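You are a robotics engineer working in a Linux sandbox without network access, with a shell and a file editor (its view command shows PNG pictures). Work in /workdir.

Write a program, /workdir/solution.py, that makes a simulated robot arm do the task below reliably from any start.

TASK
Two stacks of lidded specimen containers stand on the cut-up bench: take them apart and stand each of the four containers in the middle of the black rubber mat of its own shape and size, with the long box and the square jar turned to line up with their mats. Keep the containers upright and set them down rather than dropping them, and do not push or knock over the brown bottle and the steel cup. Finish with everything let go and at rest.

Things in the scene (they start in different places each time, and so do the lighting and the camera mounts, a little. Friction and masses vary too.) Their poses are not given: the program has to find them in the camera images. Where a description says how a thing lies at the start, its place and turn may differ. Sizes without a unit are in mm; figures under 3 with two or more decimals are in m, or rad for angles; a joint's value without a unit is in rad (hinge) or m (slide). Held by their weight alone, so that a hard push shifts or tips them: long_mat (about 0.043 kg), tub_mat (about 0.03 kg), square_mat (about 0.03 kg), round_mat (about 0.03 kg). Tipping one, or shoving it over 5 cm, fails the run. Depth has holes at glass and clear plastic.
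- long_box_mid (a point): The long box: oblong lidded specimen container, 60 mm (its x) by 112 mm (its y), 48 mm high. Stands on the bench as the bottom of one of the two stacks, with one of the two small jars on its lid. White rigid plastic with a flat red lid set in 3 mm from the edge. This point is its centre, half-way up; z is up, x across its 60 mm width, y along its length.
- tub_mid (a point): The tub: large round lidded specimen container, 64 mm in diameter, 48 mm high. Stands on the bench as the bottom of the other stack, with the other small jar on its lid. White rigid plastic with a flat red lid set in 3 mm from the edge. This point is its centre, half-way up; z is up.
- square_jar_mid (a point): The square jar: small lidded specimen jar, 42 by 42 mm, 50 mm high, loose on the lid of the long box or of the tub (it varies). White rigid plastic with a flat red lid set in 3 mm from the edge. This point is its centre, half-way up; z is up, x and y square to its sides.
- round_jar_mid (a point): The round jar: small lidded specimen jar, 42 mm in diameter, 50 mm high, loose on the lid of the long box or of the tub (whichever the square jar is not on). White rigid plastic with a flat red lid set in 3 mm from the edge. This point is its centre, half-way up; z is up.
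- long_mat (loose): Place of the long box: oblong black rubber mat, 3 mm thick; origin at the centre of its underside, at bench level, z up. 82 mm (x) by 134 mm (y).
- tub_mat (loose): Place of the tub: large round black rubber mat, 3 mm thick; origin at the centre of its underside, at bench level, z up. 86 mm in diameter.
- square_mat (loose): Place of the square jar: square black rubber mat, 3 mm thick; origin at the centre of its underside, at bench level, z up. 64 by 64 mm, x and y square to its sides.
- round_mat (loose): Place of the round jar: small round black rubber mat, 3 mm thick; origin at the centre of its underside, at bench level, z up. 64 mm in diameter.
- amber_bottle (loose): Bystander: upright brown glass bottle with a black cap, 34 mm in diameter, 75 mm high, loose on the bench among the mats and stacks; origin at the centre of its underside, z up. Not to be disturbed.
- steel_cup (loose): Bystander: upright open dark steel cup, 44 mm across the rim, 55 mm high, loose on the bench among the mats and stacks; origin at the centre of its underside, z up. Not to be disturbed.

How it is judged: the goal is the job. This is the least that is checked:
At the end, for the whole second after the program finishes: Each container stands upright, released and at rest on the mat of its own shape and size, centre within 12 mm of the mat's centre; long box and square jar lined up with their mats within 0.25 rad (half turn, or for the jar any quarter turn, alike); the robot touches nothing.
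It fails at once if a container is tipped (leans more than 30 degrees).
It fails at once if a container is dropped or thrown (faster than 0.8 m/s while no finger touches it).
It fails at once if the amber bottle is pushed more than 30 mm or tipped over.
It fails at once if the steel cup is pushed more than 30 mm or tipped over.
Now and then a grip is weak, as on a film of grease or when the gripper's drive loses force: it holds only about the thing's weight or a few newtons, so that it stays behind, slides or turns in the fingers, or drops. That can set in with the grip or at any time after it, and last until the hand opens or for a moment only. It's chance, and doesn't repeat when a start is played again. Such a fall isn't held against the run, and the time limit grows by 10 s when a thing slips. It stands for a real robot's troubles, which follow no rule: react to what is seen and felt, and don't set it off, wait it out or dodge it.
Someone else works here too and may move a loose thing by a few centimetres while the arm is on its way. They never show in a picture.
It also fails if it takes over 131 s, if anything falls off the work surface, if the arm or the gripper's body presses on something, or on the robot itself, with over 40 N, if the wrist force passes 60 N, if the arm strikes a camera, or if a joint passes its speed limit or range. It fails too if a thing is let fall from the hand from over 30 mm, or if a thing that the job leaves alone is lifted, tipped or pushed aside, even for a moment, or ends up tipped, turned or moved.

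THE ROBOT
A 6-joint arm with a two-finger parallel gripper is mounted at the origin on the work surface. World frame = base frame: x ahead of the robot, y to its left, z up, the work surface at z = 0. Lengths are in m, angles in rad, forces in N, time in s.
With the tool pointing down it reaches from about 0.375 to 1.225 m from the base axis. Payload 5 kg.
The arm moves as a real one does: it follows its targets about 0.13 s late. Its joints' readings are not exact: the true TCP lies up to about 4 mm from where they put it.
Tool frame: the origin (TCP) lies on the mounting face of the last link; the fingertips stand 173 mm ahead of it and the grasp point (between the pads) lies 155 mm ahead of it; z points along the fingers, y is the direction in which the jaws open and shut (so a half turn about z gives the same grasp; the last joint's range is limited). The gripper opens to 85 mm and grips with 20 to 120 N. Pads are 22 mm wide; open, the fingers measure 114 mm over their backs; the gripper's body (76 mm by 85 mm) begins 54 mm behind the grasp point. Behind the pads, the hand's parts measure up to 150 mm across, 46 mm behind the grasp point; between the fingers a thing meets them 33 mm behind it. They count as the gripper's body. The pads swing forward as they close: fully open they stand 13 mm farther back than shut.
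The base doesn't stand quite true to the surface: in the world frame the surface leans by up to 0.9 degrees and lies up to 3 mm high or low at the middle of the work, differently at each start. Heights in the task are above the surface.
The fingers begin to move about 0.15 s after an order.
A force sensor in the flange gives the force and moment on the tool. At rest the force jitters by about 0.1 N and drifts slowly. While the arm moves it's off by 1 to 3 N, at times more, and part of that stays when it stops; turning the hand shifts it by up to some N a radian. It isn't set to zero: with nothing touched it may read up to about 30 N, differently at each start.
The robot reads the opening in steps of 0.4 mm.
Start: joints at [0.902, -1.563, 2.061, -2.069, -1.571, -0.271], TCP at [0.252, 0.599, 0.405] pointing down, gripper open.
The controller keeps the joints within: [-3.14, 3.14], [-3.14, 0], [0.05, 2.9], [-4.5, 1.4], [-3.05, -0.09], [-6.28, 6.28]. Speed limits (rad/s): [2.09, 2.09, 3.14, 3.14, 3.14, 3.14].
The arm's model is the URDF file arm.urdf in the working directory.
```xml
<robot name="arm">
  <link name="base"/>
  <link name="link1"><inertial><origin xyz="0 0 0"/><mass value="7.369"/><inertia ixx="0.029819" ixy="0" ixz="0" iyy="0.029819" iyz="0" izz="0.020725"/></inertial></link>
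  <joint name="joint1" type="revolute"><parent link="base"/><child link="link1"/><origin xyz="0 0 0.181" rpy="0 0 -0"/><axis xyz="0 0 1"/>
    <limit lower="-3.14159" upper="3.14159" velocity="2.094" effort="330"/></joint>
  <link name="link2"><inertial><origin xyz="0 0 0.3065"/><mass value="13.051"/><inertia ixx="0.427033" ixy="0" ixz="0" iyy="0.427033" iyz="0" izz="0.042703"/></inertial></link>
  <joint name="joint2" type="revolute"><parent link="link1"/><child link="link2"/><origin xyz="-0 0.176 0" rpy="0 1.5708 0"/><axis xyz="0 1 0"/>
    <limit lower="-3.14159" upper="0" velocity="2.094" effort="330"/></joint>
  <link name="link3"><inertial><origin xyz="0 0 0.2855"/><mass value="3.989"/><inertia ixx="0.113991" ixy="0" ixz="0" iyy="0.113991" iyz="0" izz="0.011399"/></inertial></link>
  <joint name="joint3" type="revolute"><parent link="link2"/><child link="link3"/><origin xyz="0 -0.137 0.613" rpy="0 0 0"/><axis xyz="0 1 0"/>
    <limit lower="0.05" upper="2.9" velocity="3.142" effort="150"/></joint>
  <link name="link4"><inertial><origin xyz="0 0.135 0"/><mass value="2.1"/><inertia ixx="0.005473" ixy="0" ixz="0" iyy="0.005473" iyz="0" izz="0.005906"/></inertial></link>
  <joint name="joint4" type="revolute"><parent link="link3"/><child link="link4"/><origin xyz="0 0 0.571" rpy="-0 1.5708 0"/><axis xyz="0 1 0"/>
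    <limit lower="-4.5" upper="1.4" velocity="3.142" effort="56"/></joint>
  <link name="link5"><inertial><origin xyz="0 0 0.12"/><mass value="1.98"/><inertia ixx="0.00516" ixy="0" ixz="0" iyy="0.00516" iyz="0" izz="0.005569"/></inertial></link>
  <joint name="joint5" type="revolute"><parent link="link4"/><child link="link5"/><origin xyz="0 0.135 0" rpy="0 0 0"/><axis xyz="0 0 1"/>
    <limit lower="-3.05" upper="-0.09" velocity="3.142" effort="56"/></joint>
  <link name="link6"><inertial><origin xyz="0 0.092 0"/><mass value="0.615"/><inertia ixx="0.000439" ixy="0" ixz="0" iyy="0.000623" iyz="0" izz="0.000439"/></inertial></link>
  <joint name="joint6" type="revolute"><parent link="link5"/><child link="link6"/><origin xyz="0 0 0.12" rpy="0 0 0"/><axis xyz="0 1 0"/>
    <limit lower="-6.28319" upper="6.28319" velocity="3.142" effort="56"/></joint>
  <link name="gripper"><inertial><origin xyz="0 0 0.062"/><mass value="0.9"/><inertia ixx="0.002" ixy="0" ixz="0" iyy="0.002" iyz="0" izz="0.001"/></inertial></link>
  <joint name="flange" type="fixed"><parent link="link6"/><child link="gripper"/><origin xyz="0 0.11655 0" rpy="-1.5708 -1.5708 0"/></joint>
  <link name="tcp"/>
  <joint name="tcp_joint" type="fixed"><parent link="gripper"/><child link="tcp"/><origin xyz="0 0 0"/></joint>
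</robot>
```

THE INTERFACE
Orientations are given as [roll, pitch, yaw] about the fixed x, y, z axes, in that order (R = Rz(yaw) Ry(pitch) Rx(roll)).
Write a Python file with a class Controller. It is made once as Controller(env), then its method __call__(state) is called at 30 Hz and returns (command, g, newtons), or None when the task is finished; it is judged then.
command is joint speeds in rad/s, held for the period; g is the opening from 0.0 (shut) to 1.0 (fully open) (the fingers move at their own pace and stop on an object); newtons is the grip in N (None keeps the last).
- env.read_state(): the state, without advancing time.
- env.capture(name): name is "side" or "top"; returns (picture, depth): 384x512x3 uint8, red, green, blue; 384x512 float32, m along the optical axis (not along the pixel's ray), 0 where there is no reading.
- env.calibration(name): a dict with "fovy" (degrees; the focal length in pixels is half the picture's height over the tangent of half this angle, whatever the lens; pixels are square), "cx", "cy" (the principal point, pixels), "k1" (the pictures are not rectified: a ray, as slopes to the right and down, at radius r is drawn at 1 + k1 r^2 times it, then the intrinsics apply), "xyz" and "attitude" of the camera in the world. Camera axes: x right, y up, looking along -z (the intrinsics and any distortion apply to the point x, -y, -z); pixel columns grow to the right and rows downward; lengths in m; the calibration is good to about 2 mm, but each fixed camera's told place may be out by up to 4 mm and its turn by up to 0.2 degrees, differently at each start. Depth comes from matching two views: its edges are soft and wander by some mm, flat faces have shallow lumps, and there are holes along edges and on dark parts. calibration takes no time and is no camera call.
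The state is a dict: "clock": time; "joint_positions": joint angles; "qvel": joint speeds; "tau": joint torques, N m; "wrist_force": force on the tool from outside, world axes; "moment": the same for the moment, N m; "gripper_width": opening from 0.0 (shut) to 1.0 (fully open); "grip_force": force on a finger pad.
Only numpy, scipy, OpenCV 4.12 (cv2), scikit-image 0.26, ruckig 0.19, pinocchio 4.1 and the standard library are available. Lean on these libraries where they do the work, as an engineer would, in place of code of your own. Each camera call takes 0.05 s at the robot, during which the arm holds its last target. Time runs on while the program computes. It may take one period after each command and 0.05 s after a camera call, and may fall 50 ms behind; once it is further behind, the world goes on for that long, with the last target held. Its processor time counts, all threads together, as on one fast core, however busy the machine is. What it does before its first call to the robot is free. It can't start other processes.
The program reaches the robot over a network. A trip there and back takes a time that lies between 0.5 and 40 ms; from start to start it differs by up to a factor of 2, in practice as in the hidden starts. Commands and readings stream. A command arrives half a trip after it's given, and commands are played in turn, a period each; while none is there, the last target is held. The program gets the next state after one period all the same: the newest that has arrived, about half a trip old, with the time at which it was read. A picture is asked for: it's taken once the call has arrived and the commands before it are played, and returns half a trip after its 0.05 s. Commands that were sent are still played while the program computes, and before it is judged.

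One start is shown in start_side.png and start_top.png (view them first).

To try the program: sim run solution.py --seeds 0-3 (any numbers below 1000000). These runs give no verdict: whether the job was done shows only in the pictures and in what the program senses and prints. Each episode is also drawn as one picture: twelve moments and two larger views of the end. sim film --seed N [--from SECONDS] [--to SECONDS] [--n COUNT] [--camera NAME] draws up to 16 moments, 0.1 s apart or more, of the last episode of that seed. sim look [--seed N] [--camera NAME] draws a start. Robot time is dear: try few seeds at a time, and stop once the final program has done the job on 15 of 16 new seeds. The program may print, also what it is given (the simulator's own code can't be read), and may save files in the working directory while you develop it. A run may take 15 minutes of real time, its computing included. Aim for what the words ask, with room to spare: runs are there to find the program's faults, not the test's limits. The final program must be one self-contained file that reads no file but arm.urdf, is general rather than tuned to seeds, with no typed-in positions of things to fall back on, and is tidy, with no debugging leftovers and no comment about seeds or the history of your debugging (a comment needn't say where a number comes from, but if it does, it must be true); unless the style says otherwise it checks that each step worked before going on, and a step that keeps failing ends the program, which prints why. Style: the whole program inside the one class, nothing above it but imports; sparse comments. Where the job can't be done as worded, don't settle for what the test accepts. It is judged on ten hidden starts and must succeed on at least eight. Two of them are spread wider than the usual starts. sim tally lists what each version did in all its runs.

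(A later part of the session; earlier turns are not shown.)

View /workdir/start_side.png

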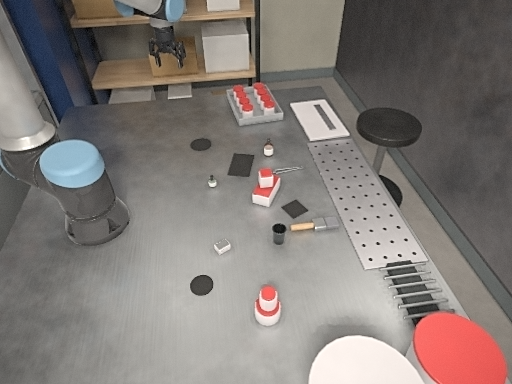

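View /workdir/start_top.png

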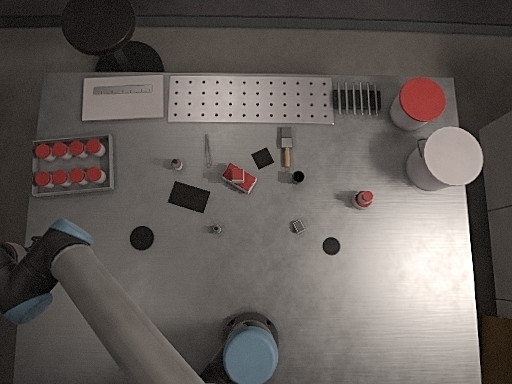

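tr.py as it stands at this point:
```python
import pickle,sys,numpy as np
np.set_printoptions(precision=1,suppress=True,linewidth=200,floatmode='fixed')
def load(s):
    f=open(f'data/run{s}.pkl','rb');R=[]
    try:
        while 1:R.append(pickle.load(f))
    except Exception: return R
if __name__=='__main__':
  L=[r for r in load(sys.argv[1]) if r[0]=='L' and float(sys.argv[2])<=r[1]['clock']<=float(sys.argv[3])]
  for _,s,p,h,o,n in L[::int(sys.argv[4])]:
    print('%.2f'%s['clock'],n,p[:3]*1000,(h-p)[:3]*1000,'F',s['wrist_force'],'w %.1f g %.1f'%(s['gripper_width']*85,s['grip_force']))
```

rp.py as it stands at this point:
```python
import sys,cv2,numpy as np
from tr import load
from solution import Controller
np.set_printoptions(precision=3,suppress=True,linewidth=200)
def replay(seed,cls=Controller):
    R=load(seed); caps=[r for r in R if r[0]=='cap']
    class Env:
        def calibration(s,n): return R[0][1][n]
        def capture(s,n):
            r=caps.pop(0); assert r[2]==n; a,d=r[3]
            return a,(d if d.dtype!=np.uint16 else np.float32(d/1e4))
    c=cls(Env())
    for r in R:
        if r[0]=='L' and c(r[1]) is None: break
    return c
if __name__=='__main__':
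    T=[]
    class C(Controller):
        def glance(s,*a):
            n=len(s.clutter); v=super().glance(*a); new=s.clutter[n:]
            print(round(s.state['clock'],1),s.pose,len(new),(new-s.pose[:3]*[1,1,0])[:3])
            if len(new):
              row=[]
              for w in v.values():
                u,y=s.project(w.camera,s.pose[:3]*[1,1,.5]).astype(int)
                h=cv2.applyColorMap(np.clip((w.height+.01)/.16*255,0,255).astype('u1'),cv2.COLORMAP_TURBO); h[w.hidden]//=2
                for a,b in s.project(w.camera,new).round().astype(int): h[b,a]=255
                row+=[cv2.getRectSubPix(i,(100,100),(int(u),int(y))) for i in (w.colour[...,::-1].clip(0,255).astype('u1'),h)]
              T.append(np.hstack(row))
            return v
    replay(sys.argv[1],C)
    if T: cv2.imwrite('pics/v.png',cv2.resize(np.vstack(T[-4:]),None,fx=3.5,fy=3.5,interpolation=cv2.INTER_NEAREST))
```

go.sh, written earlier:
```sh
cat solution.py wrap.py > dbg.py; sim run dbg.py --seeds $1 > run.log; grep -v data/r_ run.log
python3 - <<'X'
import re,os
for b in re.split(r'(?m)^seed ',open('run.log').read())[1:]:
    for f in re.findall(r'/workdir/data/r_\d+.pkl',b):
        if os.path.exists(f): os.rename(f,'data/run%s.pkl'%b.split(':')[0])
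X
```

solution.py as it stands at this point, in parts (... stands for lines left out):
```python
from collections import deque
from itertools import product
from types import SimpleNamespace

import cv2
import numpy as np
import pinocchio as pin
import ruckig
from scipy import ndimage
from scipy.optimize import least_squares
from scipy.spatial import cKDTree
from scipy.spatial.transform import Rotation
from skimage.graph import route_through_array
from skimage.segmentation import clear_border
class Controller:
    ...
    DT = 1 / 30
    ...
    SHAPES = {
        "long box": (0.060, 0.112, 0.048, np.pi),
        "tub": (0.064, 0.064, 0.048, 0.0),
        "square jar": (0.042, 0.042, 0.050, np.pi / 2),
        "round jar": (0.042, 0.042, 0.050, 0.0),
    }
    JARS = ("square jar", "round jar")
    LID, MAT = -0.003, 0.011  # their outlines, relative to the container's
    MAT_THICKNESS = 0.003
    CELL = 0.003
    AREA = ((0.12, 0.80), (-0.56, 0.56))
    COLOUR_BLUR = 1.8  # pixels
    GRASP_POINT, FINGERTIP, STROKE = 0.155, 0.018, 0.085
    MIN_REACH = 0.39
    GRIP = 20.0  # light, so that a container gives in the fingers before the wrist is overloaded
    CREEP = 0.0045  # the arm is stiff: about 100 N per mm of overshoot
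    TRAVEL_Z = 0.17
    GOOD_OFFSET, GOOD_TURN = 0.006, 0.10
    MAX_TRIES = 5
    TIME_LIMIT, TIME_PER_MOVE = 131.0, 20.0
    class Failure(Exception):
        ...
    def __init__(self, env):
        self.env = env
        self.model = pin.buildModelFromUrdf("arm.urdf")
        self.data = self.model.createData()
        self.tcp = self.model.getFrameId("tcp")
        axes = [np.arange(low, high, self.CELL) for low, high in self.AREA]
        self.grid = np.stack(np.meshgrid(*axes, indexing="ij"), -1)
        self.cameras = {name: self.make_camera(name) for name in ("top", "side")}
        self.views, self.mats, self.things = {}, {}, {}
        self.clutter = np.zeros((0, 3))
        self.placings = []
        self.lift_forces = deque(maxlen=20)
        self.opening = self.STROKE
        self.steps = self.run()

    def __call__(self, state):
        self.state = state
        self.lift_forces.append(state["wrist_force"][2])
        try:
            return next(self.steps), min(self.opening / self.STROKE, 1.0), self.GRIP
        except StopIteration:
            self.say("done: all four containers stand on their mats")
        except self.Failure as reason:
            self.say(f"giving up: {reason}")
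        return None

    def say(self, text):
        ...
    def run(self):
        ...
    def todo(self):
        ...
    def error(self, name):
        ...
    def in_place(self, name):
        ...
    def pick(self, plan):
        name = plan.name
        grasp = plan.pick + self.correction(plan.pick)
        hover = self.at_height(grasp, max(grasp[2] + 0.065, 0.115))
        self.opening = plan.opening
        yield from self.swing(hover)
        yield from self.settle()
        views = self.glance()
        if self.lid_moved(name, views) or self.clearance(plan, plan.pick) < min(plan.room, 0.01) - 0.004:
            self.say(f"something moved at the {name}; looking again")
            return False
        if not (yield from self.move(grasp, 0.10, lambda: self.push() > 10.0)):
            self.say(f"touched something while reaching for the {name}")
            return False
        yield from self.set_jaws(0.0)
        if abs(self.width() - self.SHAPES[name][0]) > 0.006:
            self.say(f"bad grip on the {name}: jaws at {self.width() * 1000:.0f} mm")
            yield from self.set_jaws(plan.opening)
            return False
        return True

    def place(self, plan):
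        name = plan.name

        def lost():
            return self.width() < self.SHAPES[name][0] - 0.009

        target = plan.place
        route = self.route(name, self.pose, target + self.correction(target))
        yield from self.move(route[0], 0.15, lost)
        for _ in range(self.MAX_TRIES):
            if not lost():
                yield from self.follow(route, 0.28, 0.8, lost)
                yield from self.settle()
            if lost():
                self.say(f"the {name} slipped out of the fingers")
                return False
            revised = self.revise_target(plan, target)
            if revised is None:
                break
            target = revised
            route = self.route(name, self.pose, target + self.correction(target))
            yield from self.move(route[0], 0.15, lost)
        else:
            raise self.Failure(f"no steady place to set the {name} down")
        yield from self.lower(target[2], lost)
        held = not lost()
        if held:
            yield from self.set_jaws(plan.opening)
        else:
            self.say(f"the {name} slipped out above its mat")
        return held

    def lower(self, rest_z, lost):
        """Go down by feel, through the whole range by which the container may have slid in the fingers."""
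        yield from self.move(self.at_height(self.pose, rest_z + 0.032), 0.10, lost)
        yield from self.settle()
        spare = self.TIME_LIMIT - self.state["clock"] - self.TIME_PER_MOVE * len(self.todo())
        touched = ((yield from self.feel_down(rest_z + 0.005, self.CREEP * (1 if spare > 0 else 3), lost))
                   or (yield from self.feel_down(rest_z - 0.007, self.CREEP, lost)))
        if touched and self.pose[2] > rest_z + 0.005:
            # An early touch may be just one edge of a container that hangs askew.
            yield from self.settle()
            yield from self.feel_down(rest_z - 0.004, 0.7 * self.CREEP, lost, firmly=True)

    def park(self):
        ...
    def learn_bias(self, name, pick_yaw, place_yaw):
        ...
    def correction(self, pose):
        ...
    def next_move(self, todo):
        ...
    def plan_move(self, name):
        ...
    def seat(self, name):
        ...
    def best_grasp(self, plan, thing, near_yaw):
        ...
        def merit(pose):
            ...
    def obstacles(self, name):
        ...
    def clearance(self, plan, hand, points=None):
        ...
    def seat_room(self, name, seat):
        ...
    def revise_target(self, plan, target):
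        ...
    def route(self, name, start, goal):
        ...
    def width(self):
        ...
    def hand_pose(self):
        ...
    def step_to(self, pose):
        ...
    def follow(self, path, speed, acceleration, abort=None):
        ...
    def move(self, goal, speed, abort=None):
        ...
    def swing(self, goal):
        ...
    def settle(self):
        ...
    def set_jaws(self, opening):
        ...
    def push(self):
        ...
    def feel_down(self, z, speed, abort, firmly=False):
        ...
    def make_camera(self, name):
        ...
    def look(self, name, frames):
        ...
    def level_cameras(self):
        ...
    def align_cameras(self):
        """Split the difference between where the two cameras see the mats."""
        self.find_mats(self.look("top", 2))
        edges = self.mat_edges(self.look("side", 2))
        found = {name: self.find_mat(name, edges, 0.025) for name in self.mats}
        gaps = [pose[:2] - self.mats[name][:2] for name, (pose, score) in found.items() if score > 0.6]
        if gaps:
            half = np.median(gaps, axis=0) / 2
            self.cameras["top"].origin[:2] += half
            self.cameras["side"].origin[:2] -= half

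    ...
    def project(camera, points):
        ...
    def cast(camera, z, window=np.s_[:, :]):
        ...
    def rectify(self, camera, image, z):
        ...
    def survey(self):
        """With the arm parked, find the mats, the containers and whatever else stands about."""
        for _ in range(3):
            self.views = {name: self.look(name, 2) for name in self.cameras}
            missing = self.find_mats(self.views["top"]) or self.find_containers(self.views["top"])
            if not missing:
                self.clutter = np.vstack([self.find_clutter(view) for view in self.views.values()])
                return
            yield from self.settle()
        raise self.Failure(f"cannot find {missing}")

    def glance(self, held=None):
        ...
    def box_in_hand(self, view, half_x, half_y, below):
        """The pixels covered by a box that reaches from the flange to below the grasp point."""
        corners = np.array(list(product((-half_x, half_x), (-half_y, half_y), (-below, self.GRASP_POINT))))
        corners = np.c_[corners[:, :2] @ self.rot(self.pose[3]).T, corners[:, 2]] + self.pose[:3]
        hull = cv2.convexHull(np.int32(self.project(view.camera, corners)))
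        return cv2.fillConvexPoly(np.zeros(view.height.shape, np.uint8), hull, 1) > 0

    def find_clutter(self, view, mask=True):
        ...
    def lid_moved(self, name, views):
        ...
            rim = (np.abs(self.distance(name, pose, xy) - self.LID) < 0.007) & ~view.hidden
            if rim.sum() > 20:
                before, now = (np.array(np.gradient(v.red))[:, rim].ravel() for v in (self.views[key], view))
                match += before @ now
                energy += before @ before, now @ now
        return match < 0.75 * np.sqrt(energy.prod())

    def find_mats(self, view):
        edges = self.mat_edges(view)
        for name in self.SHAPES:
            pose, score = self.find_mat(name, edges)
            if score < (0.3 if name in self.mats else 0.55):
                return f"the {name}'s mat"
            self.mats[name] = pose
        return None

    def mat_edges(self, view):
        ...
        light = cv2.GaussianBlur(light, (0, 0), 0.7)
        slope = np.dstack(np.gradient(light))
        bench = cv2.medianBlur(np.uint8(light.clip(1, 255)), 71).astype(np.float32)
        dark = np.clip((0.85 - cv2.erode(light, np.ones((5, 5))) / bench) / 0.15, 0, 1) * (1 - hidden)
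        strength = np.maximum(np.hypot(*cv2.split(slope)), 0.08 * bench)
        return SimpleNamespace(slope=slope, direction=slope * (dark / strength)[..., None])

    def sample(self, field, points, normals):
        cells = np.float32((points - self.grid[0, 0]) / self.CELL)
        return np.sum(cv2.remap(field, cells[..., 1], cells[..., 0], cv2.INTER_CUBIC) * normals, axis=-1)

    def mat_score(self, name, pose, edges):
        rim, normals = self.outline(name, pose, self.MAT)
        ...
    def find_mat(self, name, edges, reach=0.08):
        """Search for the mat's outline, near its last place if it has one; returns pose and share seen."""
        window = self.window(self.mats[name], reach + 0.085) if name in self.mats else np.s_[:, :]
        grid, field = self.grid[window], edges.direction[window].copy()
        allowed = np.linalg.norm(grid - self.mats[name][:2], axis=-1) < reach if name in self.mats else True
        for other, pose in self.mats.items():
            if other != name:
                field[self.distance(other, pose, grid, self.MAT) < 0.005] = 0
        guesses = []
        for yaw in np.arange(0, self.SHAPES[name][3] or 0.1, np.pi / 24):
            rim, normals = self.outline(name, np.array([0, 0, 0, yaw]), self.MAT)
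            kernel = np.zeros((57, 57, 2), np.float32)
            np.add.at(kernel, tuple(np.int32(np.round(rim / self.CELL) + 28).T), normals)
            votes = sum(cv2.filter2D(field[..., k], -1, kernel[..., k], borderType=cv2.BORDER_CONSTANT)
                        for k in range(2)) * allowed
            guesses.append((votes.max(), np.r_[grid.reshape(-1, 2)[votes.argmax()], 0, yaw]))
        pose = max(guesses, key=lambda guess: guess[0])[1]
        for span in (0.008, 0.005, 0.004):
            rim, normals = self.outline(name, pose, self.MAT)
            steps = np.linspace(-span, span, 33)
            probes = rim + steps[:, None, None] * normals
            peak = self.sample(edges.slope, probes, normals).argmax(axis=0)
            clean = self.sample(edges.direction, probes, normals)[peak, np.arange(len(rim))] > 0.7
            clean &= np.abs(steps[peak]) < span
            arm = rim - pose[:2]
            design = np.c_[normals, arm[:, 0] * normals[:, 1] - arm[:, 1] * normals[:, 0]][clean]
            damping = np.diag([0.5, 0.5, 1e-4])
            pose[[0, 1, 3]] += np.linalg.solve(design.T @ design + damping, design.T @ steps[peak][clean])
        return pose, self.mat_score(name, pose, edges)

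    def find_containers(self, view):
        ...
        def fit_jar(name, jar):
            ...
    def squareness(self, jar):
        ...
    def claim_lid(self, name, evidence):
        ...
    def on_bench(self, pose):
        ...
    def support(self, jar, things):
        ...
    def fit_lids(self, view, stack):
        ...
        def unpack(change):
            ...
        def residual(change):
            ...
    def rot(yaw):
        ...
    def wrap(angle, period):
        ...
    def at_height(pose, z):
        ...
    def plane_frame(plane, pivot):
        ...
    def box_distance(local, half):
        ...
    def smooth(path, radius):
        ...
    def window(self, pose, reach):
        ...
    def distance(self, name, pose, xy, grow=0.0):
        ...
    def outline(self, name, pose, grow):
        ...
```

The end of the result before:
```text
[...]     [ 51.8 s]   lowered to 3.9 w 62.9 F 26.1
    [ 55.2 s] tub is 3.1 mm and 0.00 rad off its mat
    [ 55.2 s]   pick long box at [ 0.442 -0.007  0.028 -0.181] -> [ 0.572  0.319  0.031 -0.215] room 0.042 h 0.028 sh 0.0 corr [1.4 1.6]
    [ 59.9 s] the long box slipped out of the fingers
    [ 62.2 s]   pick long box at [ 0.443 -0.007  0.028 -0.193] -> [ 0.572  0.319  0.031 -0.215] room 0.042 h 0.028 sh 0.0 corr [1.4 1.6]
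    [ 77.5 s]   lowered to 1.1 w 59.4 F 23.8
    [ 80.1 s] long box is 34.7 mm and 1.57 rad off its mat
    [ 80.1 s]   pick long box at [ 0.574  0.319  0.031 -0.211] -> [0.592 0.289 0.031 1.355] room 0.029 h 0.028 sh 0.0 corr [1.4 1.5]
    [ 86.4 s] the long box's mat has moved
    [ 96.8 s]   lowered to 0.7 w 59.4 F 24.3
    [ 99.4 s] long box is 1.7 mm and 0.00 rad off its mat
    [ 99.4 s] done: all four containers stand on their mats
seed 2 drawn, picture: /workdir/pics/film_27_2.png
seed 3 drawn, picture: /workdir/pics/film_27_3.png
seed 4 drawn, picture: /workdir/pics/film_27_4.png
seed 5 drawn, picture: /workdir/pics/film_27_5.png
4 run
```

```bash
cd /workdir; python3 tr.py 2 42 51 5; echo; python3 tr.py 5 58.3 60.2 2; echo; python3 tr.py 5 43 52 15; sim film --seed 2 --from 43 --to 51 --n 12
```

```bash
cd /workdir; cat > crops.py <<'E'
from rp import *
T=[]
for a in sys.argv[1:]:
    seed,t,x,y=a.split(',');R=load(seed)
    class Env:
        def calibration(s,n): return R[0][1][n]
    c=Controller(Env())
    for n in('top','side'):
        r=min((r for r in R if r[0]=='cap' and r[2]==n),key=lambda r:abs(r[1]-float(t)))
        u,v=c.project(c.cameras[n],np.array([float(x),float(y),.05]))
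        T.append(cv2.resize(cv2.getRectSubPix(r[3][0][...,::-1].copy(),(91,91),(int(u),int(v))),None,fx=4.5,fy=4.5,interpolation=cv2.INTER_CUBIC))
while len(T)%4:T.append(T[0]*0)
cv2.imwrite('pics/v.png',np.vstack([np.hstack(T[i:i+4]) for i in range(0,len(T),4)]))
E
python3 crops.py 2,46.5,.55,-.04 5,80,.57,.32 5,45,.414,-.3 5,99,.57,.32
```

View /workdir/pics/v.png

```text
42.02 pick/pick [629.7 211.4  28.1] [ 0.0 -0.0  9.9] F [-0.5 -1.7 -7.6] w 84.1 g 0.0
42.18 pick/pick [629.7 211.4  28.0] [-0.2 -0.0  1.1] F [ 0.0 -1.7 -8.0] w 84.1 g 0.0
42.35 pick/pick [629.7 211.4  28.0] [-0.0 -0.0  0.1] F [-0.2 -2.1 -7.4] w 75.3 g 0.0
42.52 pick/pick [629.7 211.4  28.0] [0.1 0.0 0.1] F [ 0.5 -2.1 -5.7] w 59.4 g 23.7
42.68 place/move [629.7 211.4  28.5] [ 0.1 -0.0 -0.4] F [-0.2 -1.9 -6.0] w 59.4 g 23.5
42.85 place/move [629.7 211.4  44.3] [ -0.3  -0.1 -14.4] F [ -0.3  -2.0 -10.5] w 59.4 g 22.0
43.02 place/move [629.7 211.4  69.2] [ -0.3  -0.1 -23.4] F [  0.1  -3.0 -11.3] w 59.0 g 25.1
43.18 place/move [629.7 211.4  94.2] [ -0.0  -0.0 -24.3] F [ 0.5 -2.6 -9.2] w 59.0 g 24.9
43.35 place/move [629.7 211.4 119.2] [ -0.0  -0.0 -24.3] F [  0.2  -2.0 -10.2] w 59.0 g 24.9
43.52 place/move [629.7 211.4 132.8] [  0.1   0.0 -13.7] F [-0.6 -1.3 -8.4] w 59.0 g 25.0
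43.68 place/follow [629.8 210.0 133.0] [ 0.0  1.4 -1.7] F [-0.5 -1.5 -9.2] w 59.0 g 25.0
43.85 place/follow [631.5 192.3 133.0] [-1.5 15.9 -0.2] F [ -0.4  -0.5 -10.2] w 59.0 g 25.0
44.02 place/follow [632.9 153.2 133.0] [-1.4 35.9 -0.1] F [ 0.2 -1.5 -9.7] w 59.0 g 25.0
44.18 place/follow [633.0 106.5 133.0] [-0.1 44.1 -0.1] F [ 0.1 -2.2 -9.9] w 59.0 g 25.0
44.35 place/follow [630.2  60.0 133.0] [ 2.9 44.8 -0.1] F [ 0.2 -1.1 -9.8] w 59.0 g 25.0
44.52 place/follow [608.4  19.4 133.0] [19.8 39.3 -0.1] F [-0.0 -2.1 -9.5] w 59.0 g 25.0
44.68 place/follow [576.6 -13.2 133.0] [29.7 31.9  0.0] F [ 0.5 -2.1 -9.9] w 59.0 g 25.0
44.85 place/follow [555.2 -33.9 133.0] [21.4 20.7 -0.0] F [-1.2 -2.3 -9.6] w 59.0 g 25.0
45.02 place/follow [549.3 -39.6 133.0] [ 7.0  6.8 -0.1] F [ -1.9  -2.7 -10.5] w 59.0 g 25.0
45.18 place/settle [549.2 -39.6 133.0] [ 0.7  0.8 -0.1] F [-0.3 -2.3 -9.9] w 59.0 g 25.0
45.58 place/lower [549.2 -39.6 131.3] [-0.1  0.0  1.5] F [-0.1 -1.7 -9.7] w 59.0 g 25.0
45.74 place/lower [549.2 -39.6 116.3] [ 0.1  0.0 13.0] F [ 0.0 -2.3 -9.5] w 59.0 g 25.0
45.91 place/lower [549.2 -39.6  99.6] [ 0.0  0.0 15.8] F [-0.9 -2.7 -9.8] w 59.0 g 25.0
46.08 place/lower [549.2 -39.6  83.0] [-0.0  0.0 16.0] F [-0.4 -1.6 -9.5] w 59.0 g 25.0
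46.24 place/lower [549.2 -39.6  66.8] [-0.0  0.0 15.5] F [ -0.6  -2.5 -10.2] w 59.0 g 25.0
46.41 place/lower [549.2 -39.6  63.0] [-0.2  0.1  4.5] F [ -0.8  -1.4 -10.2] w 59.0 g 25.0
46.58 place/lower [549.2 -39.6  63.0] [-0.2  0.1  0.3] F [ -0.0  -2.1 -10.3] w 59.0 g 25.0
46.74 place/lower [549.2 -39.6  62.4] [-0.1  0.0  0.4] F [ -0.4  -1.8 -10.1] w 59.0 g 25.0
46.91 place/lower [549.2 -39.6  61.7] [-0.1  0.0  0.6] F [-0.2 -2.0 -9.7] w 59.0 g 25.0
47.08 place/lower [549.2 -39.6  60.9] [-0.1  0.1  0.6] F [-0.3 -1.8 -9.8] w 59.0 g 25.0
47.24 place/lower [549.2 -39.6  60.2] [-0.1  0.1  0.6] F [-0.6 -2.0 -9.7] w 59.0 g 25.0
47.41 place/lower [549.2 -39.6  59.4] [-0.1  0.0  0.6] F [-0.4 -2.5 -9.7] w 59.0 g 25.0
47.58 place/lower [549.2 -39.6  58.7] [-0.1  0.1  0.6] F [-0.6 -2.0 -9.5] w 59.0 g 25.0
47.74 place/lower [549.2 -39.6  57.9] [-0.1  0.0  0.6] F [-0.3 -2.2 -9.8] w 59.0 g 25.0
47.91 place/lower [549.2 -39.6  57.2] [-0.1  0.1  0.6] F [-0.2 -1.6 -9.6] w 59.0 g 25.0
48.08 place/lower [549.2 -39.6  56.4] [-0.1  0.0  0.6] F [ 0.0 -2.0 -9.7] w 59.0 g 25.0
48.24 place/lower [549.2 -39.6  55.7] [-0.1  0.1  0.6] F [ 0.1 -2.0 -9.9] w 59.0 g 25.0
48.41 place/lower [549.2 -39.6  54.9] [-0.1  0.1  0.6] F [ 0.3 -1.9 -9.6] w 59.0 g 25.0
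48.58 place/lower [549.2 -39.6  54.2] [-0.1  0.0  0.6] F [ 0.1 -2.0 -9.4] w 59.0 g 25.0
48.74 place/lower [549.2 -39.6  53.4] [-0.1  0.0  0.6] F [ -0.4  -1.8 -10.1] w 59.0 g 25.0
48.91 place/lower [549.2 -39.6  52.7] [-0.1  0.0  0.6] F [-0.2 -1.7 -9.4] w 59.0 g 25.0
49.08 place/lower [549.2 -39.6  51.9] [-0.1  0.0  0.6] F [-0.4 -1.9 -9.9] w 59.0 g 25.0
49.24 place/lower [549.2 -39.6  51.2] [-0.1  0.1  0.6] F [-0.3 -1.9 -9.8] w 59.0 g 25.0
49.41 place/lower [549.2 -39.6  50.4] [-0.1  0.0  0.6] F [ -0.1  -1.8 -10.0] w 59.0 g 25.0
49.58 place/lower [549.2 -39.6  49.7] [-0.1  0.1  0.6] F [ 0.1 -1.6 -9.6] w 59.0 g 25.0
49.74 place/lower [549.2 -39.6  48.9] [-0.1  0.0  0.6] F [-0.3 -1.5 -9.6] w 59.0 g 25.0
49.91 place/lower [549.2 -39.6  48.2] [-0.1  0.0  0.6] F [-0.4 -1.8 -9.6] w 59.0 g 25.0
50.08 place/lower [549.2 -39.6  48.6] [-0.1  0.0 -0.6] F [-2.1 -0.9 -3.9] w 59.0 g 25.6
50.24 place/lower [549.2 -39.6  48.6] [-0.1  0.0 -0.3] F [ 0.2 -2.0 -9.5] w 59.0 g 25.0
50.41 place/lower [549.2 -39.6  48.1] [-0.1  0.0  0.3] F [-0.2 -1.7 -9.7] w 59.0 g 25.0
50.58 place/lower [549.2 -39.6  47.6] [-0.1  0.0  0.4] F [-3.1 -0.3 -1.8] w 59.0 g 25.8
50.74 place/set_jaws [549.2 -39.6  48.6] [-0.1  0.0 -0.4] F [ 0.1 -1.8 -9.8] w 59.0 g 25.0
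50.91 place/set_jaws [549.2 -39.6  48.6] [-0.0 -0.0 -0.0] F [ 0.1 -1.6 -7.7] w 72.8 g 0.0

58.33 pick/pick [444.1  -5.8  55.0] [ 0.1 -0.0 16.1] F [ 0.2 -6.2 -1.9] w 84.1 g 0.0
58.39 pick/pick [444.1  -5.8  48.3] [ 0.1 -0.0 16.1] F [ 0.9 -6.5 -1.7] w 84.1 g 0.0
58.46 pick/pick [444.1  -5.8  41.7] [ 0.1 -0.0 16.1] F [ 0.9 -6.6 -1.0] w 84.1 g 0.0
58.52 pick/pick [444.1  -5.8  35.0] [ 0.1 -0.0 16.1] F [ 0.9 -6.6 -2.1] w 84.1 g 0.0
58.59 pick/pick [444.1  -5.8  29.8] [ 0.1 -0.1 14.6] F [ 0.8 -7.4 -1.3] w 84.1 g 0.0
58.66 pick/pick [444.1  -5.8  28.1] [ 0.1 -0.0  9.9] F [ 0.6 -6.8 -1.4] w 84.1 g 0.0
58.73 pick/pick [444.1  -5.8  28.0] [-0.1  0.0  4.9] F [ 0.5 -7.1 -1.8] w 84.1 g 0.0
58.79 pick/pick [444.1  -5.8  28.0] [-0.2  0.0  2.0] F [ 0.3 -6.6 -2.0] w 84.1 g 0.0
58.86 pick/pick [444.1  -5.8  28.0] [-0.1  0.0  0.7] F [ 0.4 -6.6 -0.9] w 84.1 g 0.0
58.92 pick/pick [444.1  -5.8  28.0] [-0.1  0.0  0.2] F [ 0.6 -6.8 -0.9] w 83.4 g 0.0
58.99 pick/pick [444.1  -5.8  28.0] [-0.0  0.0  0.1] F [ 0.7 -7.0 -1.1] w 75.3 g 0.0
59.06 pick/pick [444.1  -5.8  28.0] [-0.0 -0.0  0.0] F [ 1.0 -6.8 -0.8] w 66.1 g 0.0
59.12 pick/pick [444.1  -5.8  28.0] [ 0.2 -0.1  0.1] F [ 0.8 -6.6  1.0] w 59.4 g 22.8
59.19 pick/pick [444.1  -5.8  28.0] [ 0.2 -0.1  0.1] F [ 0.3 -6.5  2.4] w 59.4 g 22.9
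59.26 pick/pick [444.1  -5.8  28.0] [ 0.2 -0.1  0.1] F [ 0.3 -6.6  2.5] w 59.4 g 22.9
59.33 place/move [444.1  -5.8  28.5] [ 0.1 -0.1 -0.4] F [ 0.7 -7.0  0.7] w 59.4 g 23.2
59.39 place/move [444.1  -5.8  31.9] [ 0.1 -0.0 -3.8] F [ 1.1 -7.0 -2.1] w 59.7 g 10.1
59.46 place/move [444.1  -5.8  39.5] [ -0.1   0.0 -10.6] F [ 1.1 -6.9 -2.3] w 59.7 g 8.7
59.52 place/move [444.1  -5.8  49.2] [ -0.2   0.0 -17.4] F [ 1.4 -6.6 -3.1] w 59.7 g 7.9
59.59 place/move [444.1  -5.8  59.2] [ -0.2   0.0 -21.5] F [ 0.3 -6.7 -2.1] w 59.7 g 6.4
59.66 place/move [444.1  -5.8  69.2] [ -0.1   0.0 -23.3] F [-0.2 -6.6 -1.7] w 59.7 g 4.8
59.73 place/move [444.1  -5.8  79.2] [ -0.0  -0.0 -24.0] F [ 0.5 -6.4 -1.5] w 59.4 g 7.4
59.79 place/move [444.1  -5.8  89.3] [  0.1  -0.1 -24.2] F [ 1.8 -6.4 -1.9] w 53.0 g 12.4
59.86 place/move [444.1  -5.8  95.5] [  0.2  -0.1 -20.5] F [ 0.6 -6.7 -1.4] w 43.5 g 0.0
59.92 park/move [444.1  -5.8  95.7] [  0.3  -0.1 -11.2] F [ 1.0 -7.1  0.2] w 33.2 g 0.0
59.99 park/move [444.1  -5.8  97.3] [ 0.4 -0.2 -6.3] F [ 0.6 -6.3  0.0] w 22.6 g 0.0
60.06 park/move [444.1  -5.8 102.8] [ 0.3 -0.1 -8.6] F [ 0.8 -7.1 -1.3] w 12.0 g 0.0
60.12 park/move [444.1  -5.8 112.3] [  0.1  -0.0 -15.3] F [ 1.0 -7.3 -2.5] w 1.4 g 0.0
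60.19 park/move [444.1  -5.8 123.3] [ -0.1   0.0 -21.4] F [ 1.1 -6.5 -2.2] w 0.0 g 0.0

43.02 place/follow [ 455.5 -155.8  131.2] [21.8 37.9 -0.0] F [ 1.2 -6.1 -2.9] w 62.9 g 24.6
43.52 place/follow [ 430.3 -283.8  131.2] [17.4 34.3  0.0] F [ 2.3 -7.0 -2.8] w 62.9 g 24.6
44.02 place/settle [ 415.7 -299.0  131.2] [ 0.2  0.3 -0.1] F [ 0.6 -6.8 -3.4] w 62.9 g 24.6
44.64 place/lower [ 415.7 -299.0   91.2] [-0.0  0.0 15.9] F [ 0.8 -7.0 -2.5] w 62.9 g 24.6
45.14 place/lower [ 415.7 -299.0   63.0] [-0.2  0.3  1.3] F [ 0.5 -6.7 -3.0] w 62.9 g 24.6
45.64 place/lower [ 415.7 -299.0   61.4] [-0.1  0.1  0.6] F [ 0.5 -7.0 -3.0] w 62.9 g 24.6
46.14 place/lower [ 415.7 -299.0   59.1] [-0.1  0.1  0.6] F [ 0.5 -7.2 -2.9] w 62.9 g 24.6
46.64 place/lower [ 415.7 -299.0   56.9] [-0.1  0.1  0.6] F [ 0.6 -7.3 -3.1] w 62.9 g 24.6
47.14 place/lower [ 415.7 -299.0   54.6] [-0.1  0.1  0.6] F [ 0.5 -6.8 -3.1] w 62.9 g 24.6
47.64 place/lower [ 415.7 -299.0   52.4] [-0.1  0.1  0.6] F [ 0.4 -6.8 -3.1] w 62.9 g 24.6
48.14 place/lower [ 415.7 -299.0   50.1] [-0.1  0.1  0.6] F [ 0.4 -6.8 -3.0] w 62.9 g 24.6
48.64 place/lower [ 415.7 -299.0   47.9] [-0.1  0.1  0.6] F [ 0.3 -7.5 -2.9] w 62.9 g 24.6
49.14 place/lower [ 415.7 -299.0   45.6] [-0.1  0.1  0.6] F [ 0.6 -7.2 -3.1] w 62.9 g 24.6
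49.64 place/lower [ 415.7 -299.0   43.4] [-0.1  0.1  0.6] F [ 0.1 -6.9 -3.2] w 62.9 g 24.6
50.14 place/lower [ 415.7 -299.0   41.1] [-0.1  0.1  0.6] F [ 0.4 -7.2 -3.0] w 62.9 g 24.6
50.64 place/lower [ 415.7 -299.0   38.9] [-0.1  0.1  0.6] F [ 0.4 -6.7 -2.9] w 62.9 g 24.6
51.14 place/lower [ 415.7 -299.0   36.6] [-0.1  0.1  0.6] F [ 0.6 -7.3 -2.9] w 62.9 g 24.6
51.64 place/lower [ 415.7 -299.0   34.4] [-0.1  0.1  0.6] F [ 0.7 -6.6 -2.7] w 62.9 g 24.6
picture: /workdir/pics/part_0_2.png
```

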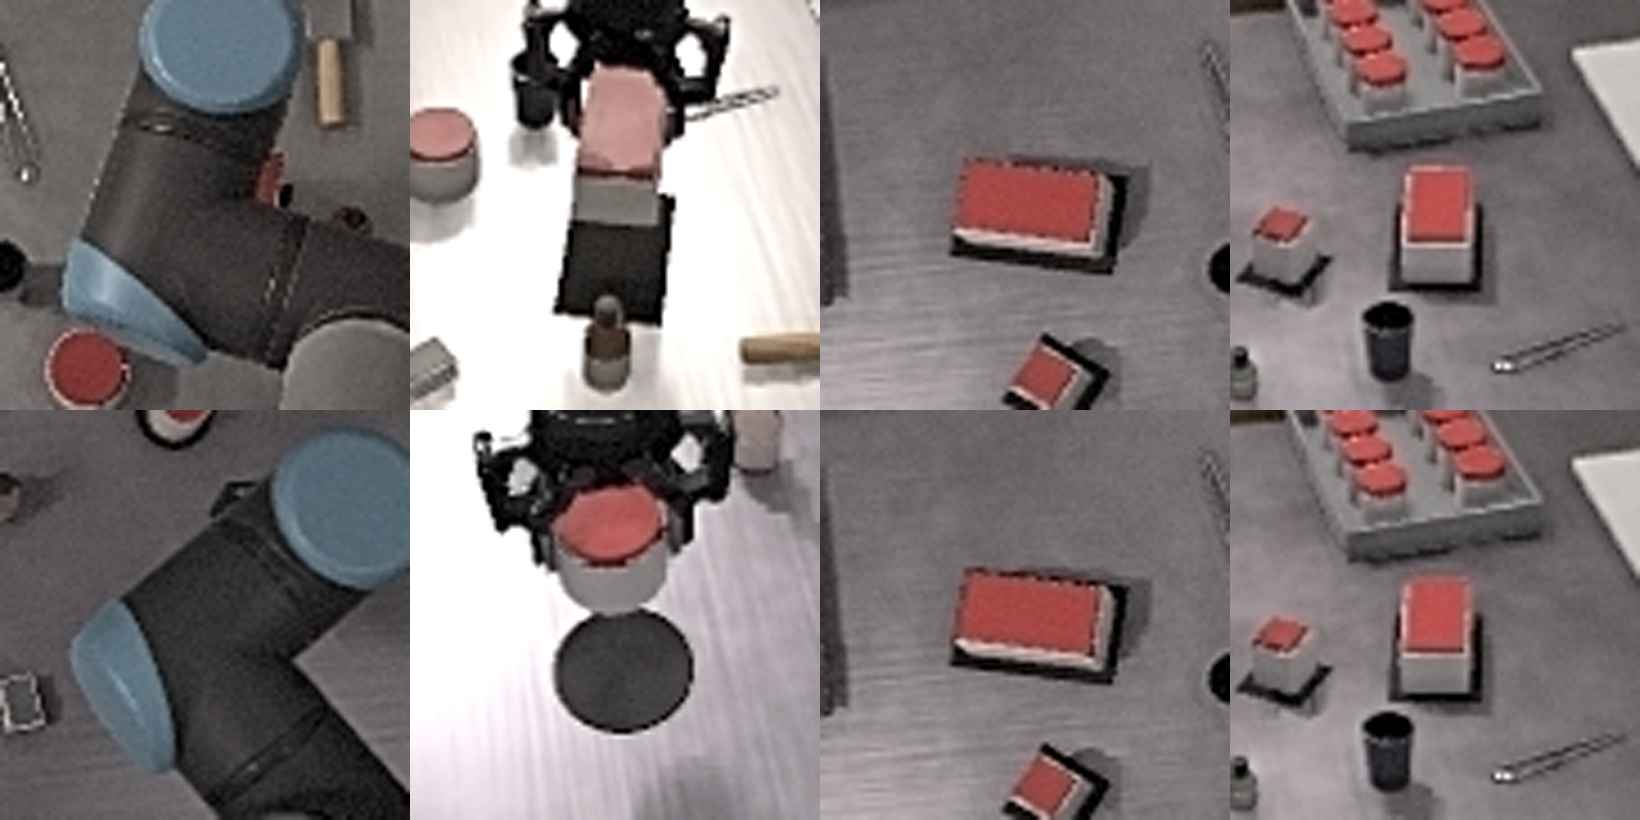

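```bash
cd /workdir; cat > ed.py <<'E'
t=open('solution.py').read()
def sub(a,b,new):
    global t
    i=t.index(a); j=t.index(b,i); t=t[:i]+new+t[j:]
def rep(a,b):
    global t
    assert t.count(a)==1,a
    t=t.replace(a,b)
def save(): open('solution.py','w').write(t)
E
python3 - <<'E'
from ed import *
rep('''self.find_mats(self.views["top"]) or self.find_containers(self.views["top"])''','''self.find_containers(self.views["top"]) or self.track_mats()''')
rep('''        self.find_mats(self.look("top", 2))
''','''        edges = self.mat_edges(self.look("top", 2))
        for name in self.SHAPES:
            self.mats[name], score = self.find_mat(name, edges)
            if score < 0.5:
                raise self.Failure(f"cannot find the {name}'s mat")
''')
rep('"""Split the difference between where the two cameras see the mats."""','"""Find the mats, and split the difference between where the two cameras see them."""')
sub("    def find_mats(","    def sample(",'''    def track_mats(self):
        """Follow the mats, by the top camera unless the side one does clearly better; returns what is missing."""
        edges = [self.mat_edges(self.views[camera]) for camera in ("top", "side")]
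        for name in self.SHAPES:
            poses = [self.find_mat(name, view)[0] for view in edges]
            scores = [sum(self.mat_score(name, pose, view) for view in edges) for pose in poses]
            if max(scores) < 0.3:
                return f"the {name}'s mat"
            agree = np.linalg.norm(poses[0][:2] - poses[1][:2]) < 0.006
            self.mats[name] = poses[0 if agree else np.argmax(scores)]
        return None

    def mat_edges(self, view):
        """Brightness gradient on the bench, and its direction alone along the borders of dark patches."""
        covered = np.uint8(view.hidden)
        for name, pose in self.things.items():
            rim, _ = self.outline(name, pose, 0.0)
            solid = np.vstack([np.insert(rim, 2, pose[2] + z, axis=1) for z in (0, self.SHAPES[name][2])])
            covered |= self.silhouette(view, solid)
        light, hidden = cv2.split(self.rectify(view.camera, np.dstack([view.colour[..., 0], covered]),
                                               self.MAT_THICKNESS))
        light = cv2.GaussianBlur(light, (0, 0), 0.7)
        slope = np.dstack(np.gradient(light))
        bench = cv2.medianBlur(np.uint8(light.clip(1, 255)), 71).astype(np.float32)
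        dark = np.clip((0.85 - cv2.erode(light, np.ones((5, 5))) / bench) / 0.15, 0, 1) * (1 - hidden)
        strength = np.maximum(np.hypot(*cv2.split(slope)), 0.08 * bench)
        return SimpleNamespace(slope=slope, direction=slope * (dark / strength)[..., None], hidden=hidden)

''')
rep('''        grid, field = self.grid[window], edges.direction[window].copy()
''','''        grid, field = self.grid[window], np.dstack([edges.direction[window], edges.hidden[window]])
''')
rep('''(57, 57, 2), np.float32)''','''(57, 57, 3), np.float32)
            weights = np.insert(normals, 2, 0.35, axis=1)  # a hidden edge counts for more than a missing one''')
rep("+ 28).T), normals)","+ 28).T), weights)")
rep("for k in range(2)) * allowed","for k in range(3)) * allowed")
rep('''        hull = cv2.convexHull(np.int32(self.project(view.camera, corners)))
''','''        return self.silhouette(view, corners)

    def silhouette(self, view, points):
        hull = cv2.convexHull(np.int32(self.project(view.camera, points).round()))
''')
rep('''        name = plan.name

        def lost():
            return self.width() < self.SHAPES[name][0] - 0.009

''','''        name = plan.name
        lost = partial(self.watch_grip, name)
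''')
rep("from itertools","from functools import partial\nfrom itertools")
rep("    def park(",'''    def watch_grip(self, name):
        """Squeeze harder if the grip is felt to fade; returns True once the container is gone."""
        if self.state["grip_force"] < 0.6 * self.GRIP and self.grip < self.FIRM_GRIP:
            self.say(f"the grip on the {name} is weak; squeezing harder")
            self.grip = self.FIRM_GRIP
        return self.width() < self.SHAPES[name][0] - 0.009

    def park(''')
sub("    GRIP = 20","    CREEP","    GRIP, FIRM_GRIP = 25.0, 80.0\n")
rep("1.0), self.GRIP","1.0), self.grip")
rep("        self.opening = self.STROKE\n","        self.opening, self.grip = self.STROKE, self.GRIP\n")
rep("        self.opening = plan.opening\n","        self.opening, self.grip = plan.opening, self.GRIP\n")
rep('''        yield from self.move(self.at_height(self.pose, rest_z + 0.032), 0.10, lost)
        yield from self.settle()
''','''        for above, speed in ((0.045, 0.12), (0.033, 0.025)):
            yield from self.move(self.at_height(self.pose, rest_z + above), speed, lost)
''')
save()
E
cat > t3.py <<'E'
from rp import *
import time
for seed in sys.argv[1:]:
    R=load(seed); caps=[r for r in R if r[0]=='cap']; G={}
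    for r in caps: G.setdefault(r[1],[]).append(r)
    q=[r for g in G.values() if len(g)>=4 for r in g]
    class Env:
        def calibration(s,n): return R[0][1][n]
        def capture(s,n):
            r=q.pop(0); assert r[2]==n; a,d=r[3]
            return a,(d if d.dtype!=np.uint16 else np.float32(d/1e4))
    c=Controller(Env());c.level_cameras();c.align_cameras();m0=None
    while q:
        t=time.process_time();list(c.survey());t=time.process_time()-t; m0=m0 or dict(c.mats); e=[c.mat_edges(v) for v in c.views.values()]
        print(seed,'%.2f'%t,*['| %.1f %.2f s %.2f %.2f'%(1e3*np.linalg.norm((p-m0[n])[:2]),c.wrap(p[3]-m0[n][3],c.SHAPES[n][3]),*[c.mat_score(n,p,k) for k in e]) for n,p in c.mats.items()],np.array([c.squareness(c.things[j])[0] for j in c.JARS]))
E
OMP_NUM_THREADS=1 python3 t3.py 0 1 2 3 4 5; bash go.sh 6-9
```

```text
0 0.49 | 0.0 0.00 s 0.98 0.95 | 0.0 0.00 s 0.99 0.99 | 0.0 0.00 s 0.98 0.96 | 0.0 0.00 s 0.99 0.99 [0.979 0.338]
0 0.45 | 0.1 0.00 s 0.98 0.95 | 0.0 0.00 s 0.99 1.00 | 0.5 -0.01 s 0.69 0.74 | 0.0 0.00 s 0.99 0.99 [1.229 0.323]
0 0.44 | 0.0 -0.00 s 0.98 0.95 | 0.1 0.00 s 0.99 1.00 | 0.5 -0.01 s 0.69 0.74 | 0.9 0.00 s 0.72 0.67 [1.191 0.335]
0 0.45 | 0.3 -0.00 s 0.55 0.57 | 0.0 0.00 s 0.99 1.00 | 0.5 -0.01 s 0.69 0.74 | 0.8 0.00 s 0.72 0.67 [1.207 0.352]
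0 0.45 | 0.2 -0.00 s 0.55 0.57 | 0.7 0.00 s 0.68 0.65 | 0.5 -0.01 s 0.69 0.74 | 0.6 0.00 s 0.73 0.68 [1.198 0.364]
1 0.47 | 0.0 0.00 s 0.99 0.98 | 0.0 0.00 s 0.99 0.95 | 0.0 0.00 s 0.97 0.98 | 0.0 0.00 s 0.99 0.98 [1.060 0.539]
1 0.47 | 0.0 0.00 s 0.99 0.98 | 0.1 0.00 s 0.99 0.95 | 0.0 0.00 s 0.97 0.98 | 1.1 0.00 s 0.78 0.66 [1.085 0.128]
1 0.46 | 0.0 0.00 s 0.99 0.98 | 0.0 0.00 s 0.99 0.95 | 0.7 0.01 s 0.73 0.62 | 1.0 0.00 s 0.78 0.67 [1.224 0.132]
1 0.45 | 0.0 -0.00 s 0.99 0.98 | 0.7 0.00 s 0.66 0.61 | 0.7 0.01 s 0.73 0.62 | 1.0 0.00 s 0.78 0.67 [1.213 0.168]
1 0.46 | 0.8 -0.00 s 0.61 0.74 | 0.5 0.00 s 0.66 0.61 | 0.7 0.01 s 0.74 0.62 | 1.0 0.00 s 0.78 0.67 [1.217 0.147]
2 0.48 | 0.0 0.00 s 0.98 0.93 | 0.0 0.00 s 0.99 0.99 | 0.0 0.00 s 0.97 0.97 | 0.0 0.00 s 0.99 0.99 [0.976 0.318]
2 0.48 | 18.9 -0.00 s 0.98 0.92 | 0.0 0.00 s 0.99 0.99 | 0.0 0.00 s 0.97 0.97 | 1.0 0.00 s 0.68 0.69 [0.968 0.314]
2 0.46 | 18.9 -0.00 s 0.98 0.92 | 0.0 0.00 s 0.99 0.99 | 1.2 -0.03 s 0.65 0.73 | 1.0 0.00 s 0.68 0.69 [1.104 0.322]
2 0.51 | 18.7 0.00 s 0.68 0.75 | 0.0 0.00 s 0.99 0.99 | 1.2 -0.03 s 0.64 0.73 | 1.1 0.00 s 0.69 0.69 [1.089 0.341]
2 0.47 | 18.7 -0.00 s 0.68 0.75 | 0.7 0.00 s 0.68 0.59 | 1.1 -0.02 s 0.64 0.73 | 1.0 0.00 s 0.68 0.69 [1.087 0.334]
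3 0.50 | 0.0 0.00 s 0.99 0.98 | 0.0 0.00 s 0.99 0.99 | 0.0 0.00 s 0.97 0.97 | 0.0 0.00 s 0.99 0.99 [0.996 0.185]
3 0.50 | 24.8 0.00 s 0.99 0.98 | 0.0 0.00 s 0.99 0.99 | 0.5 -0.00 s 0.82 0.69 | 0.0 0.00 s 0.99 0.99 [1.145 0.191]
3 0.49 | 24.8 0.00 s 0.99 0.97 | 0.1 0.00 s 0.99 0.99 | 0.5 -0.00 s 0.82 0.69 | 1.1 0.00 s 0.68 0.71 [1.130 0.344]
3 0.49 | 24.8 0.00 s 0.99 0.98 | 0.4 0.00 s 0.69 0.67 | 0.6 -0.00 s 0.83 0.69 | 1.1 0.00 s 0.68 0.70 [1.131 0.341]
3 0.50 | 25.3 0.00 s 0.57 0.59 | 0.4 0.00 s 0.69 0.67 | 0.5 -0.00 s 0.83 0.69 | 1.1 0.00 s 0.68 0.70 [1.141 0.335]
4 0.49 | 0.0 0.00 s 0.98 0.98 | 0.0 0.00 s 0.99 0.92 | 0.0 0.00 s 0.98 0.58 | 0.0 0.00 s 0.99 0.94 [0.946 0.327]
4 0.51 | 0.0 -0.00 s 0.98 0.98 | 0.0 0.00 s 0.99 0.91 | 0.0 -0.00 s 0.98 0.73 | 1.0 0.00 s 0.87 0.56 [0.958 0.248]
4 0.46 | 0.0 0.00 s 0.98 0.98 | 0.1 0.00 s 0.99 0.91 | 0.1 0.00 s 0.78 0.39 | 1.0 0.00 s 0.87 0.57 [1.215 0.251]
4 0.47 | 0.0 -0.00 s 0.98 0.98 | 0.1 0.00 s 0.99 0.91 | 0.2 0.00 s 0.78 0.39 | 1.2 0.00 s 0.74 0.67 [1.223 0.187]
4 0.47 | 0.3 0.00 s 0.61 0.57 | 0.0 0.00 s 0.99 0.91 | 0.1 0.00 s 0.78 0.39 | 1.2 0.00 s 0.74 0.67 [1.213 0.176]
4 0.46 | 0.3 0.00 s 0.60 0.57 | 0.8 0.00 s 0.68 0.59 | 0.2 -0.00 s 0.78 0.62 | 1.2 0.00 s 0.74 0.67 [1.234 0.171]
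5 0.49 | 0.0 0.00 s 0.98 0.96 | 0.0 0.00 s 0.99 0.99 | 0.0 0.00 s 0.97 0.95 | 0.0 0.00 s 0.99 0.99 [1.002 0.577]
5 0.49 | 0.0 0.00 s 0.98 0.96 | 0.0 0.00 s 0.99 0.99 | 0.1 -0.00 s 0.97 0.95 | 0.4 0.00 s 0.67 0.69 [0.993 0.305]
5 0.47 | 0.0 -0.00 s 0.98 0.96 | 0.1 0.00 s 0.99 0.99 | 0.2 -0.00 s 0.76 0.60 | 0.4 0.00 s 0.67 0.69 [1.221 0.287]
5 0.47 | 0.0 0.00 s 0.98 0.96 | 0.8 0.00 s 0.73 0.66 | 0.1 -0.00 s 0.76 0.61 | 0.3 0.00 s 0.67 0.69 [1.245 0.304]
5 0.48 | 0.0 0.00 s 0.98 0.96 | 0.8 0.00 s 0.72 0.66 | 0.2 0.00 s 0.76 0.61 | 0.4 0.00 s 0.67 0.69 [1.236 0.320]
5 0.47 | 0.2 0.00 s 0.55 0.69 | 0.9 0.00 s 0.73 0.66 | 0.2 -0.00 s 0.76 0.60 | 0.3 0.00 s 0.67 0.69 [1.233 0.283]
5 0.47 | 0.2 0.00 s 0.55 0.62 | 0.9 0.00 s 0.72 0.66 | 0.2 -0.00 s 0.76 0.60 | 0.5 0.00 s 0.67 0.69 [1.220 0.284]
seed 6: ran (80.27 s, 2.75 s of it while the program computed)
  peaks (forces smoothed over 0.04 s; joint_speed as a share of its limit): {'wrist_N': 17.48, 'joint_speed': 0.68}
  printed:
    [  0.0 s]   pick round jar at [0.555 0.286 0.078 0.   ] -> [ 0.642 -0.327  0.033 -0.   ] room 0.068 h 0.030 sh 0.0 corr [-0. -0.]
    [ 18.2 s]   lowered to -1.0 w 41.3 F 26.2
    [ 21.6 s] round jar is 1.0 mm and 0.00 rad off its mat
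    [ 21.6 s]   pick square jar at [ 0.446 -0.315  0.078 -0.393] -> [ 0.673  0.212  0.033 -0.088] room 0.041 h 0.030 sh 0.0 corr [ 0.5 -0. ]
    [ 38.1 s]   lowered to 2.0 w 41.7 F 26.9
    [ 40.8 s] square jar is 0.8 mm and 0.01 rad off its mat
    [ 40.8 s]   pick long box at [ 0.556  0.285  0.028 -0.25 ] -> [ 0.596 -0.049  0.031  0.284] room 0.041 h 0.028 sh 0.0 corr [0.4 0.1]
    [ 56.4 s]   lowered to 2.8 w 59.4 F 35.5
    [ 59.5 s] long box is 1.5 mm and 0.00 rad off its mat
    [ 59.5 s]   pick tub at [ 0.444 -0.312  0.028  0.   ] -> [ 0.487 -0.077  0.031 -0.698] room 0.031 h 0.028 sh 0.0 corr [1.  0.7]
    [ 75.3 s]   lowered to 1.2 w 62.9 F 30.1
    [ 78.3 s] tub is 0.5 mm and 0.00 rad off its mat
    [ 78.3 s] done: all four containers stand on their mats
seed 7: ran (77.92 s, 2.73 s of it while the program computed)
  peaks (forces smoothed over 0.04 s; joint_speed as a share of its limit): {'wrist_N': 27.78, 'joint_speed': 0.74}
  printed:
    [  0.0 s]   pick square jar at [ 0.341  0.262  0.078 -0.367] -> [ 0.45  -0.237  0.033 -0.884] room 0.062 h 0.030 sh 0.0 corr [-0. -0.]
    [ 16.8 s]   lowered to 0.1 w 41.3 F 27.8
    [ 20.1 s] square jar is 0.8 mm and 0.01 rad off its mat
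    [ 20.1 s]   pick round jar at [ 0.602 -0.328  0.078 -0.   ] -> [ 0.559 -0.065  0.033  0.   ] room 0.055 h 0.030 sh 0.0 corr [ 0.1 -0.3]
    [ 35.9 s]   lowered to 0.5 w 41.0 F 26.6
    [ 38.9 s] round jar is 4.3 mm and 0.00 rad off its mat
    [ 38.9 s]   pick long box at [ 0.602 -0.327  0.028 -0.036] -> [ 0.42   0.001  0.031 -0.174] room 0.060 h 0.028 sh 0.0 corr [2.7 0.9]
    [ 55.6 s]   lowered to 0.6 w 59.4 F 32.1
    [ 58.5 s] long box is 1.3 mm and 0.01 rad off its mat
    [ 58.5 s]   pick tub at [0.336 0.264 0.028 0.175] -> [0.589 0.196 0.031 0.   ] room 0.043 h 0.028 sh 0.0 corr [2.9 0.6]
    [ 73.3 s]   lowered to 0.8 w 62.9 F 29.6
    [ 76.0 s] tub is 1.4 mm and 0.00 rad off its mat
    [ 76.0 s] done: all four containers stand on their mats
seed 8: ran (103.65 s, 3.88 s of it while the program computed)
  peaks (forces smoothed over 0.04 s; joint_speed as a share of its limit): {'wrist_N': 29.29, 'joint_speed': 0.74}; upsets: ['long_mat was moved 16 mm at 69.0 s']
  printed:
    [  0.0 s]   pick square jar at [ 0.641  0.044  0.078 -0.812] -> [ 0.594  0.317  0.033 -1.364] room 0.061 h 0.030 sh 0.0 corr [-0. -0.]
    [ 16.6 s]   lowered to 1.1 w 41.7 F 27.2
    [ 19.2 s] square jar is 6.1 mm and 0.03 rad off its mat
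    [ 19.2 s]   pick round jar at [0.457 0.321 0.078 0.   ] -> [ 0.624 -0.243  0.033 -0.349] room 0.031 h 0.030 sh 0.0 corr [-0.8  2.9]
    [ 35.3 s]   lowered to 0.1 w 41.3 F 26.4
    [ 38.6 s] round jar is 3.3 mm and 0.00 rad off its mat
    [ 38.6 s]   pick square jar at [ 0.599  0.312  0.033 -1.335] -> [ 0.594  0.317  0.033 -1.364] room 0.062 h 0.030 sh 0.0 corr [0.5 5. ]
    [ 52.5 s]   lowered to 0.7 w 41.3 F 27.8
    [ 55.1 s] square jar is 2.1 mm and 0.02 rad off its mat
    [ 55.1 s]   pick long box at [0.46  0.321 0.028 0.647] -> [ 0.363 -0.225  0.031 -0.197] room 0.050 h 0.028 sh 0.0 corr [1.1 4.2]
    [ 59.1 s] the grip on the long box is weak; squeezing harder
    [ 59.7 s] the long box slipped out of the fingers
    [ 61.8 s]   pick long box at [0.46  0.321 0.028 0.641] -> [ 0.363 -0.225  0.031 -0.196] room 0.050 h 0.028 sh 0.0 corr [1.1 4.2]
    [ 69.9 s] the long box's mat has moved
    [ 80.1 s]   lowered to -0.5 w 59.4 F 32.8
    [ 83.4 s] long box is 2.5 mm and 0.00 rad off its mat
    [ 83.4 s]   pick tub at [0.646 0.047 0.028 0.   ] -> [ 0.636 -0.127  0.031 -0.873] room 0.049 h 0.028 sh 0.0 corr [1.5 3.9]
    [ 98.6 s]   lowered to 0.5 w 63.2 F 20.3
    [101.7 s] tub is 1.4 mm and 0.00 rad off its mat
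    [101.7 s] done: all four containers stand on their mats
seed 9: ran (75.41 s, 2.8 s of it while the program computed)
  peaks (forces smoothed over 0.04 s; joint_speed as a share of its limit): {'wrist_N': 16.3, 'joint_speed': 0.67}; upsets: ['long_mat was moved 22 mm at 3.0 s']
  printed:
    [  0.0 s]   pick square jar at [ 0.534 -0.341  0.078 -0.079] -> [ 0.421 -0.305  0.033 -1.237] room 0.049 h 0.030 sh 0.0 corr [-0. -0.]
    [  5.8 s] the grip on the square jar is weak; squeezing harder
    [ 15.6 s]   lowered to 4.2 w 40.6 F 86.9
    [ 18.9 s] square jar is 3.4 mm and 0.00 rad off its mat
    [ 18.9 s]   pick round jar at [0.458 0.245 0.078 0.   ] -> [ 0.574  0.328  0.033 -0.349] room 0.042 h 0.030 sh 0.0 corr [ 0.7 -1.4]
    [ 33.3 s]   lowered to 1.0 w 41.0 F 26.5
    [ 35.9 s] round jar is 2.0 mm and 0.00 rad off its mat
    [ 35.9 s]   pick tub at [ 0.534 -0.341  0.028  0.524] -> [ 0.51  -0.063  0.031 -0.   ] room 0.046 h 0.028 sh 0.0 corr [-0.  -1.8]
    [ 52.2 s]   lowered to 0.2 w 62.9 F 29.9
    [ 55.2 s] tub is 1.8 mm and 0.00 rad off its mat
    [ 55.2 s]   pick long box at [0.459 0.252 0.028 0.101] -> [ 0.604  0.052  0.031 -0.35 ] room 0.032 h 0.028 sh 0.0 corr [ 0.8 -1. ]
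    [ 70.6 s]   lowered to 1.3 w 59.4 F 30.4
    [ 73.4 s] long box is 0.3 mm and 0.00 rad off its mat
    [ 73.4 s] done: all four containers stand on their mats
seed 6 drawn, picture: /workdir/pics/film_31_6.png
seed 7 drawn, picture: /workdir/pics/film_31_7.png
seed 8 drawn, picture: /workdir/pics/film_31_8.png
seed 9 drawn, picture: /workdir/pics/film_31_9.png
4 run
```

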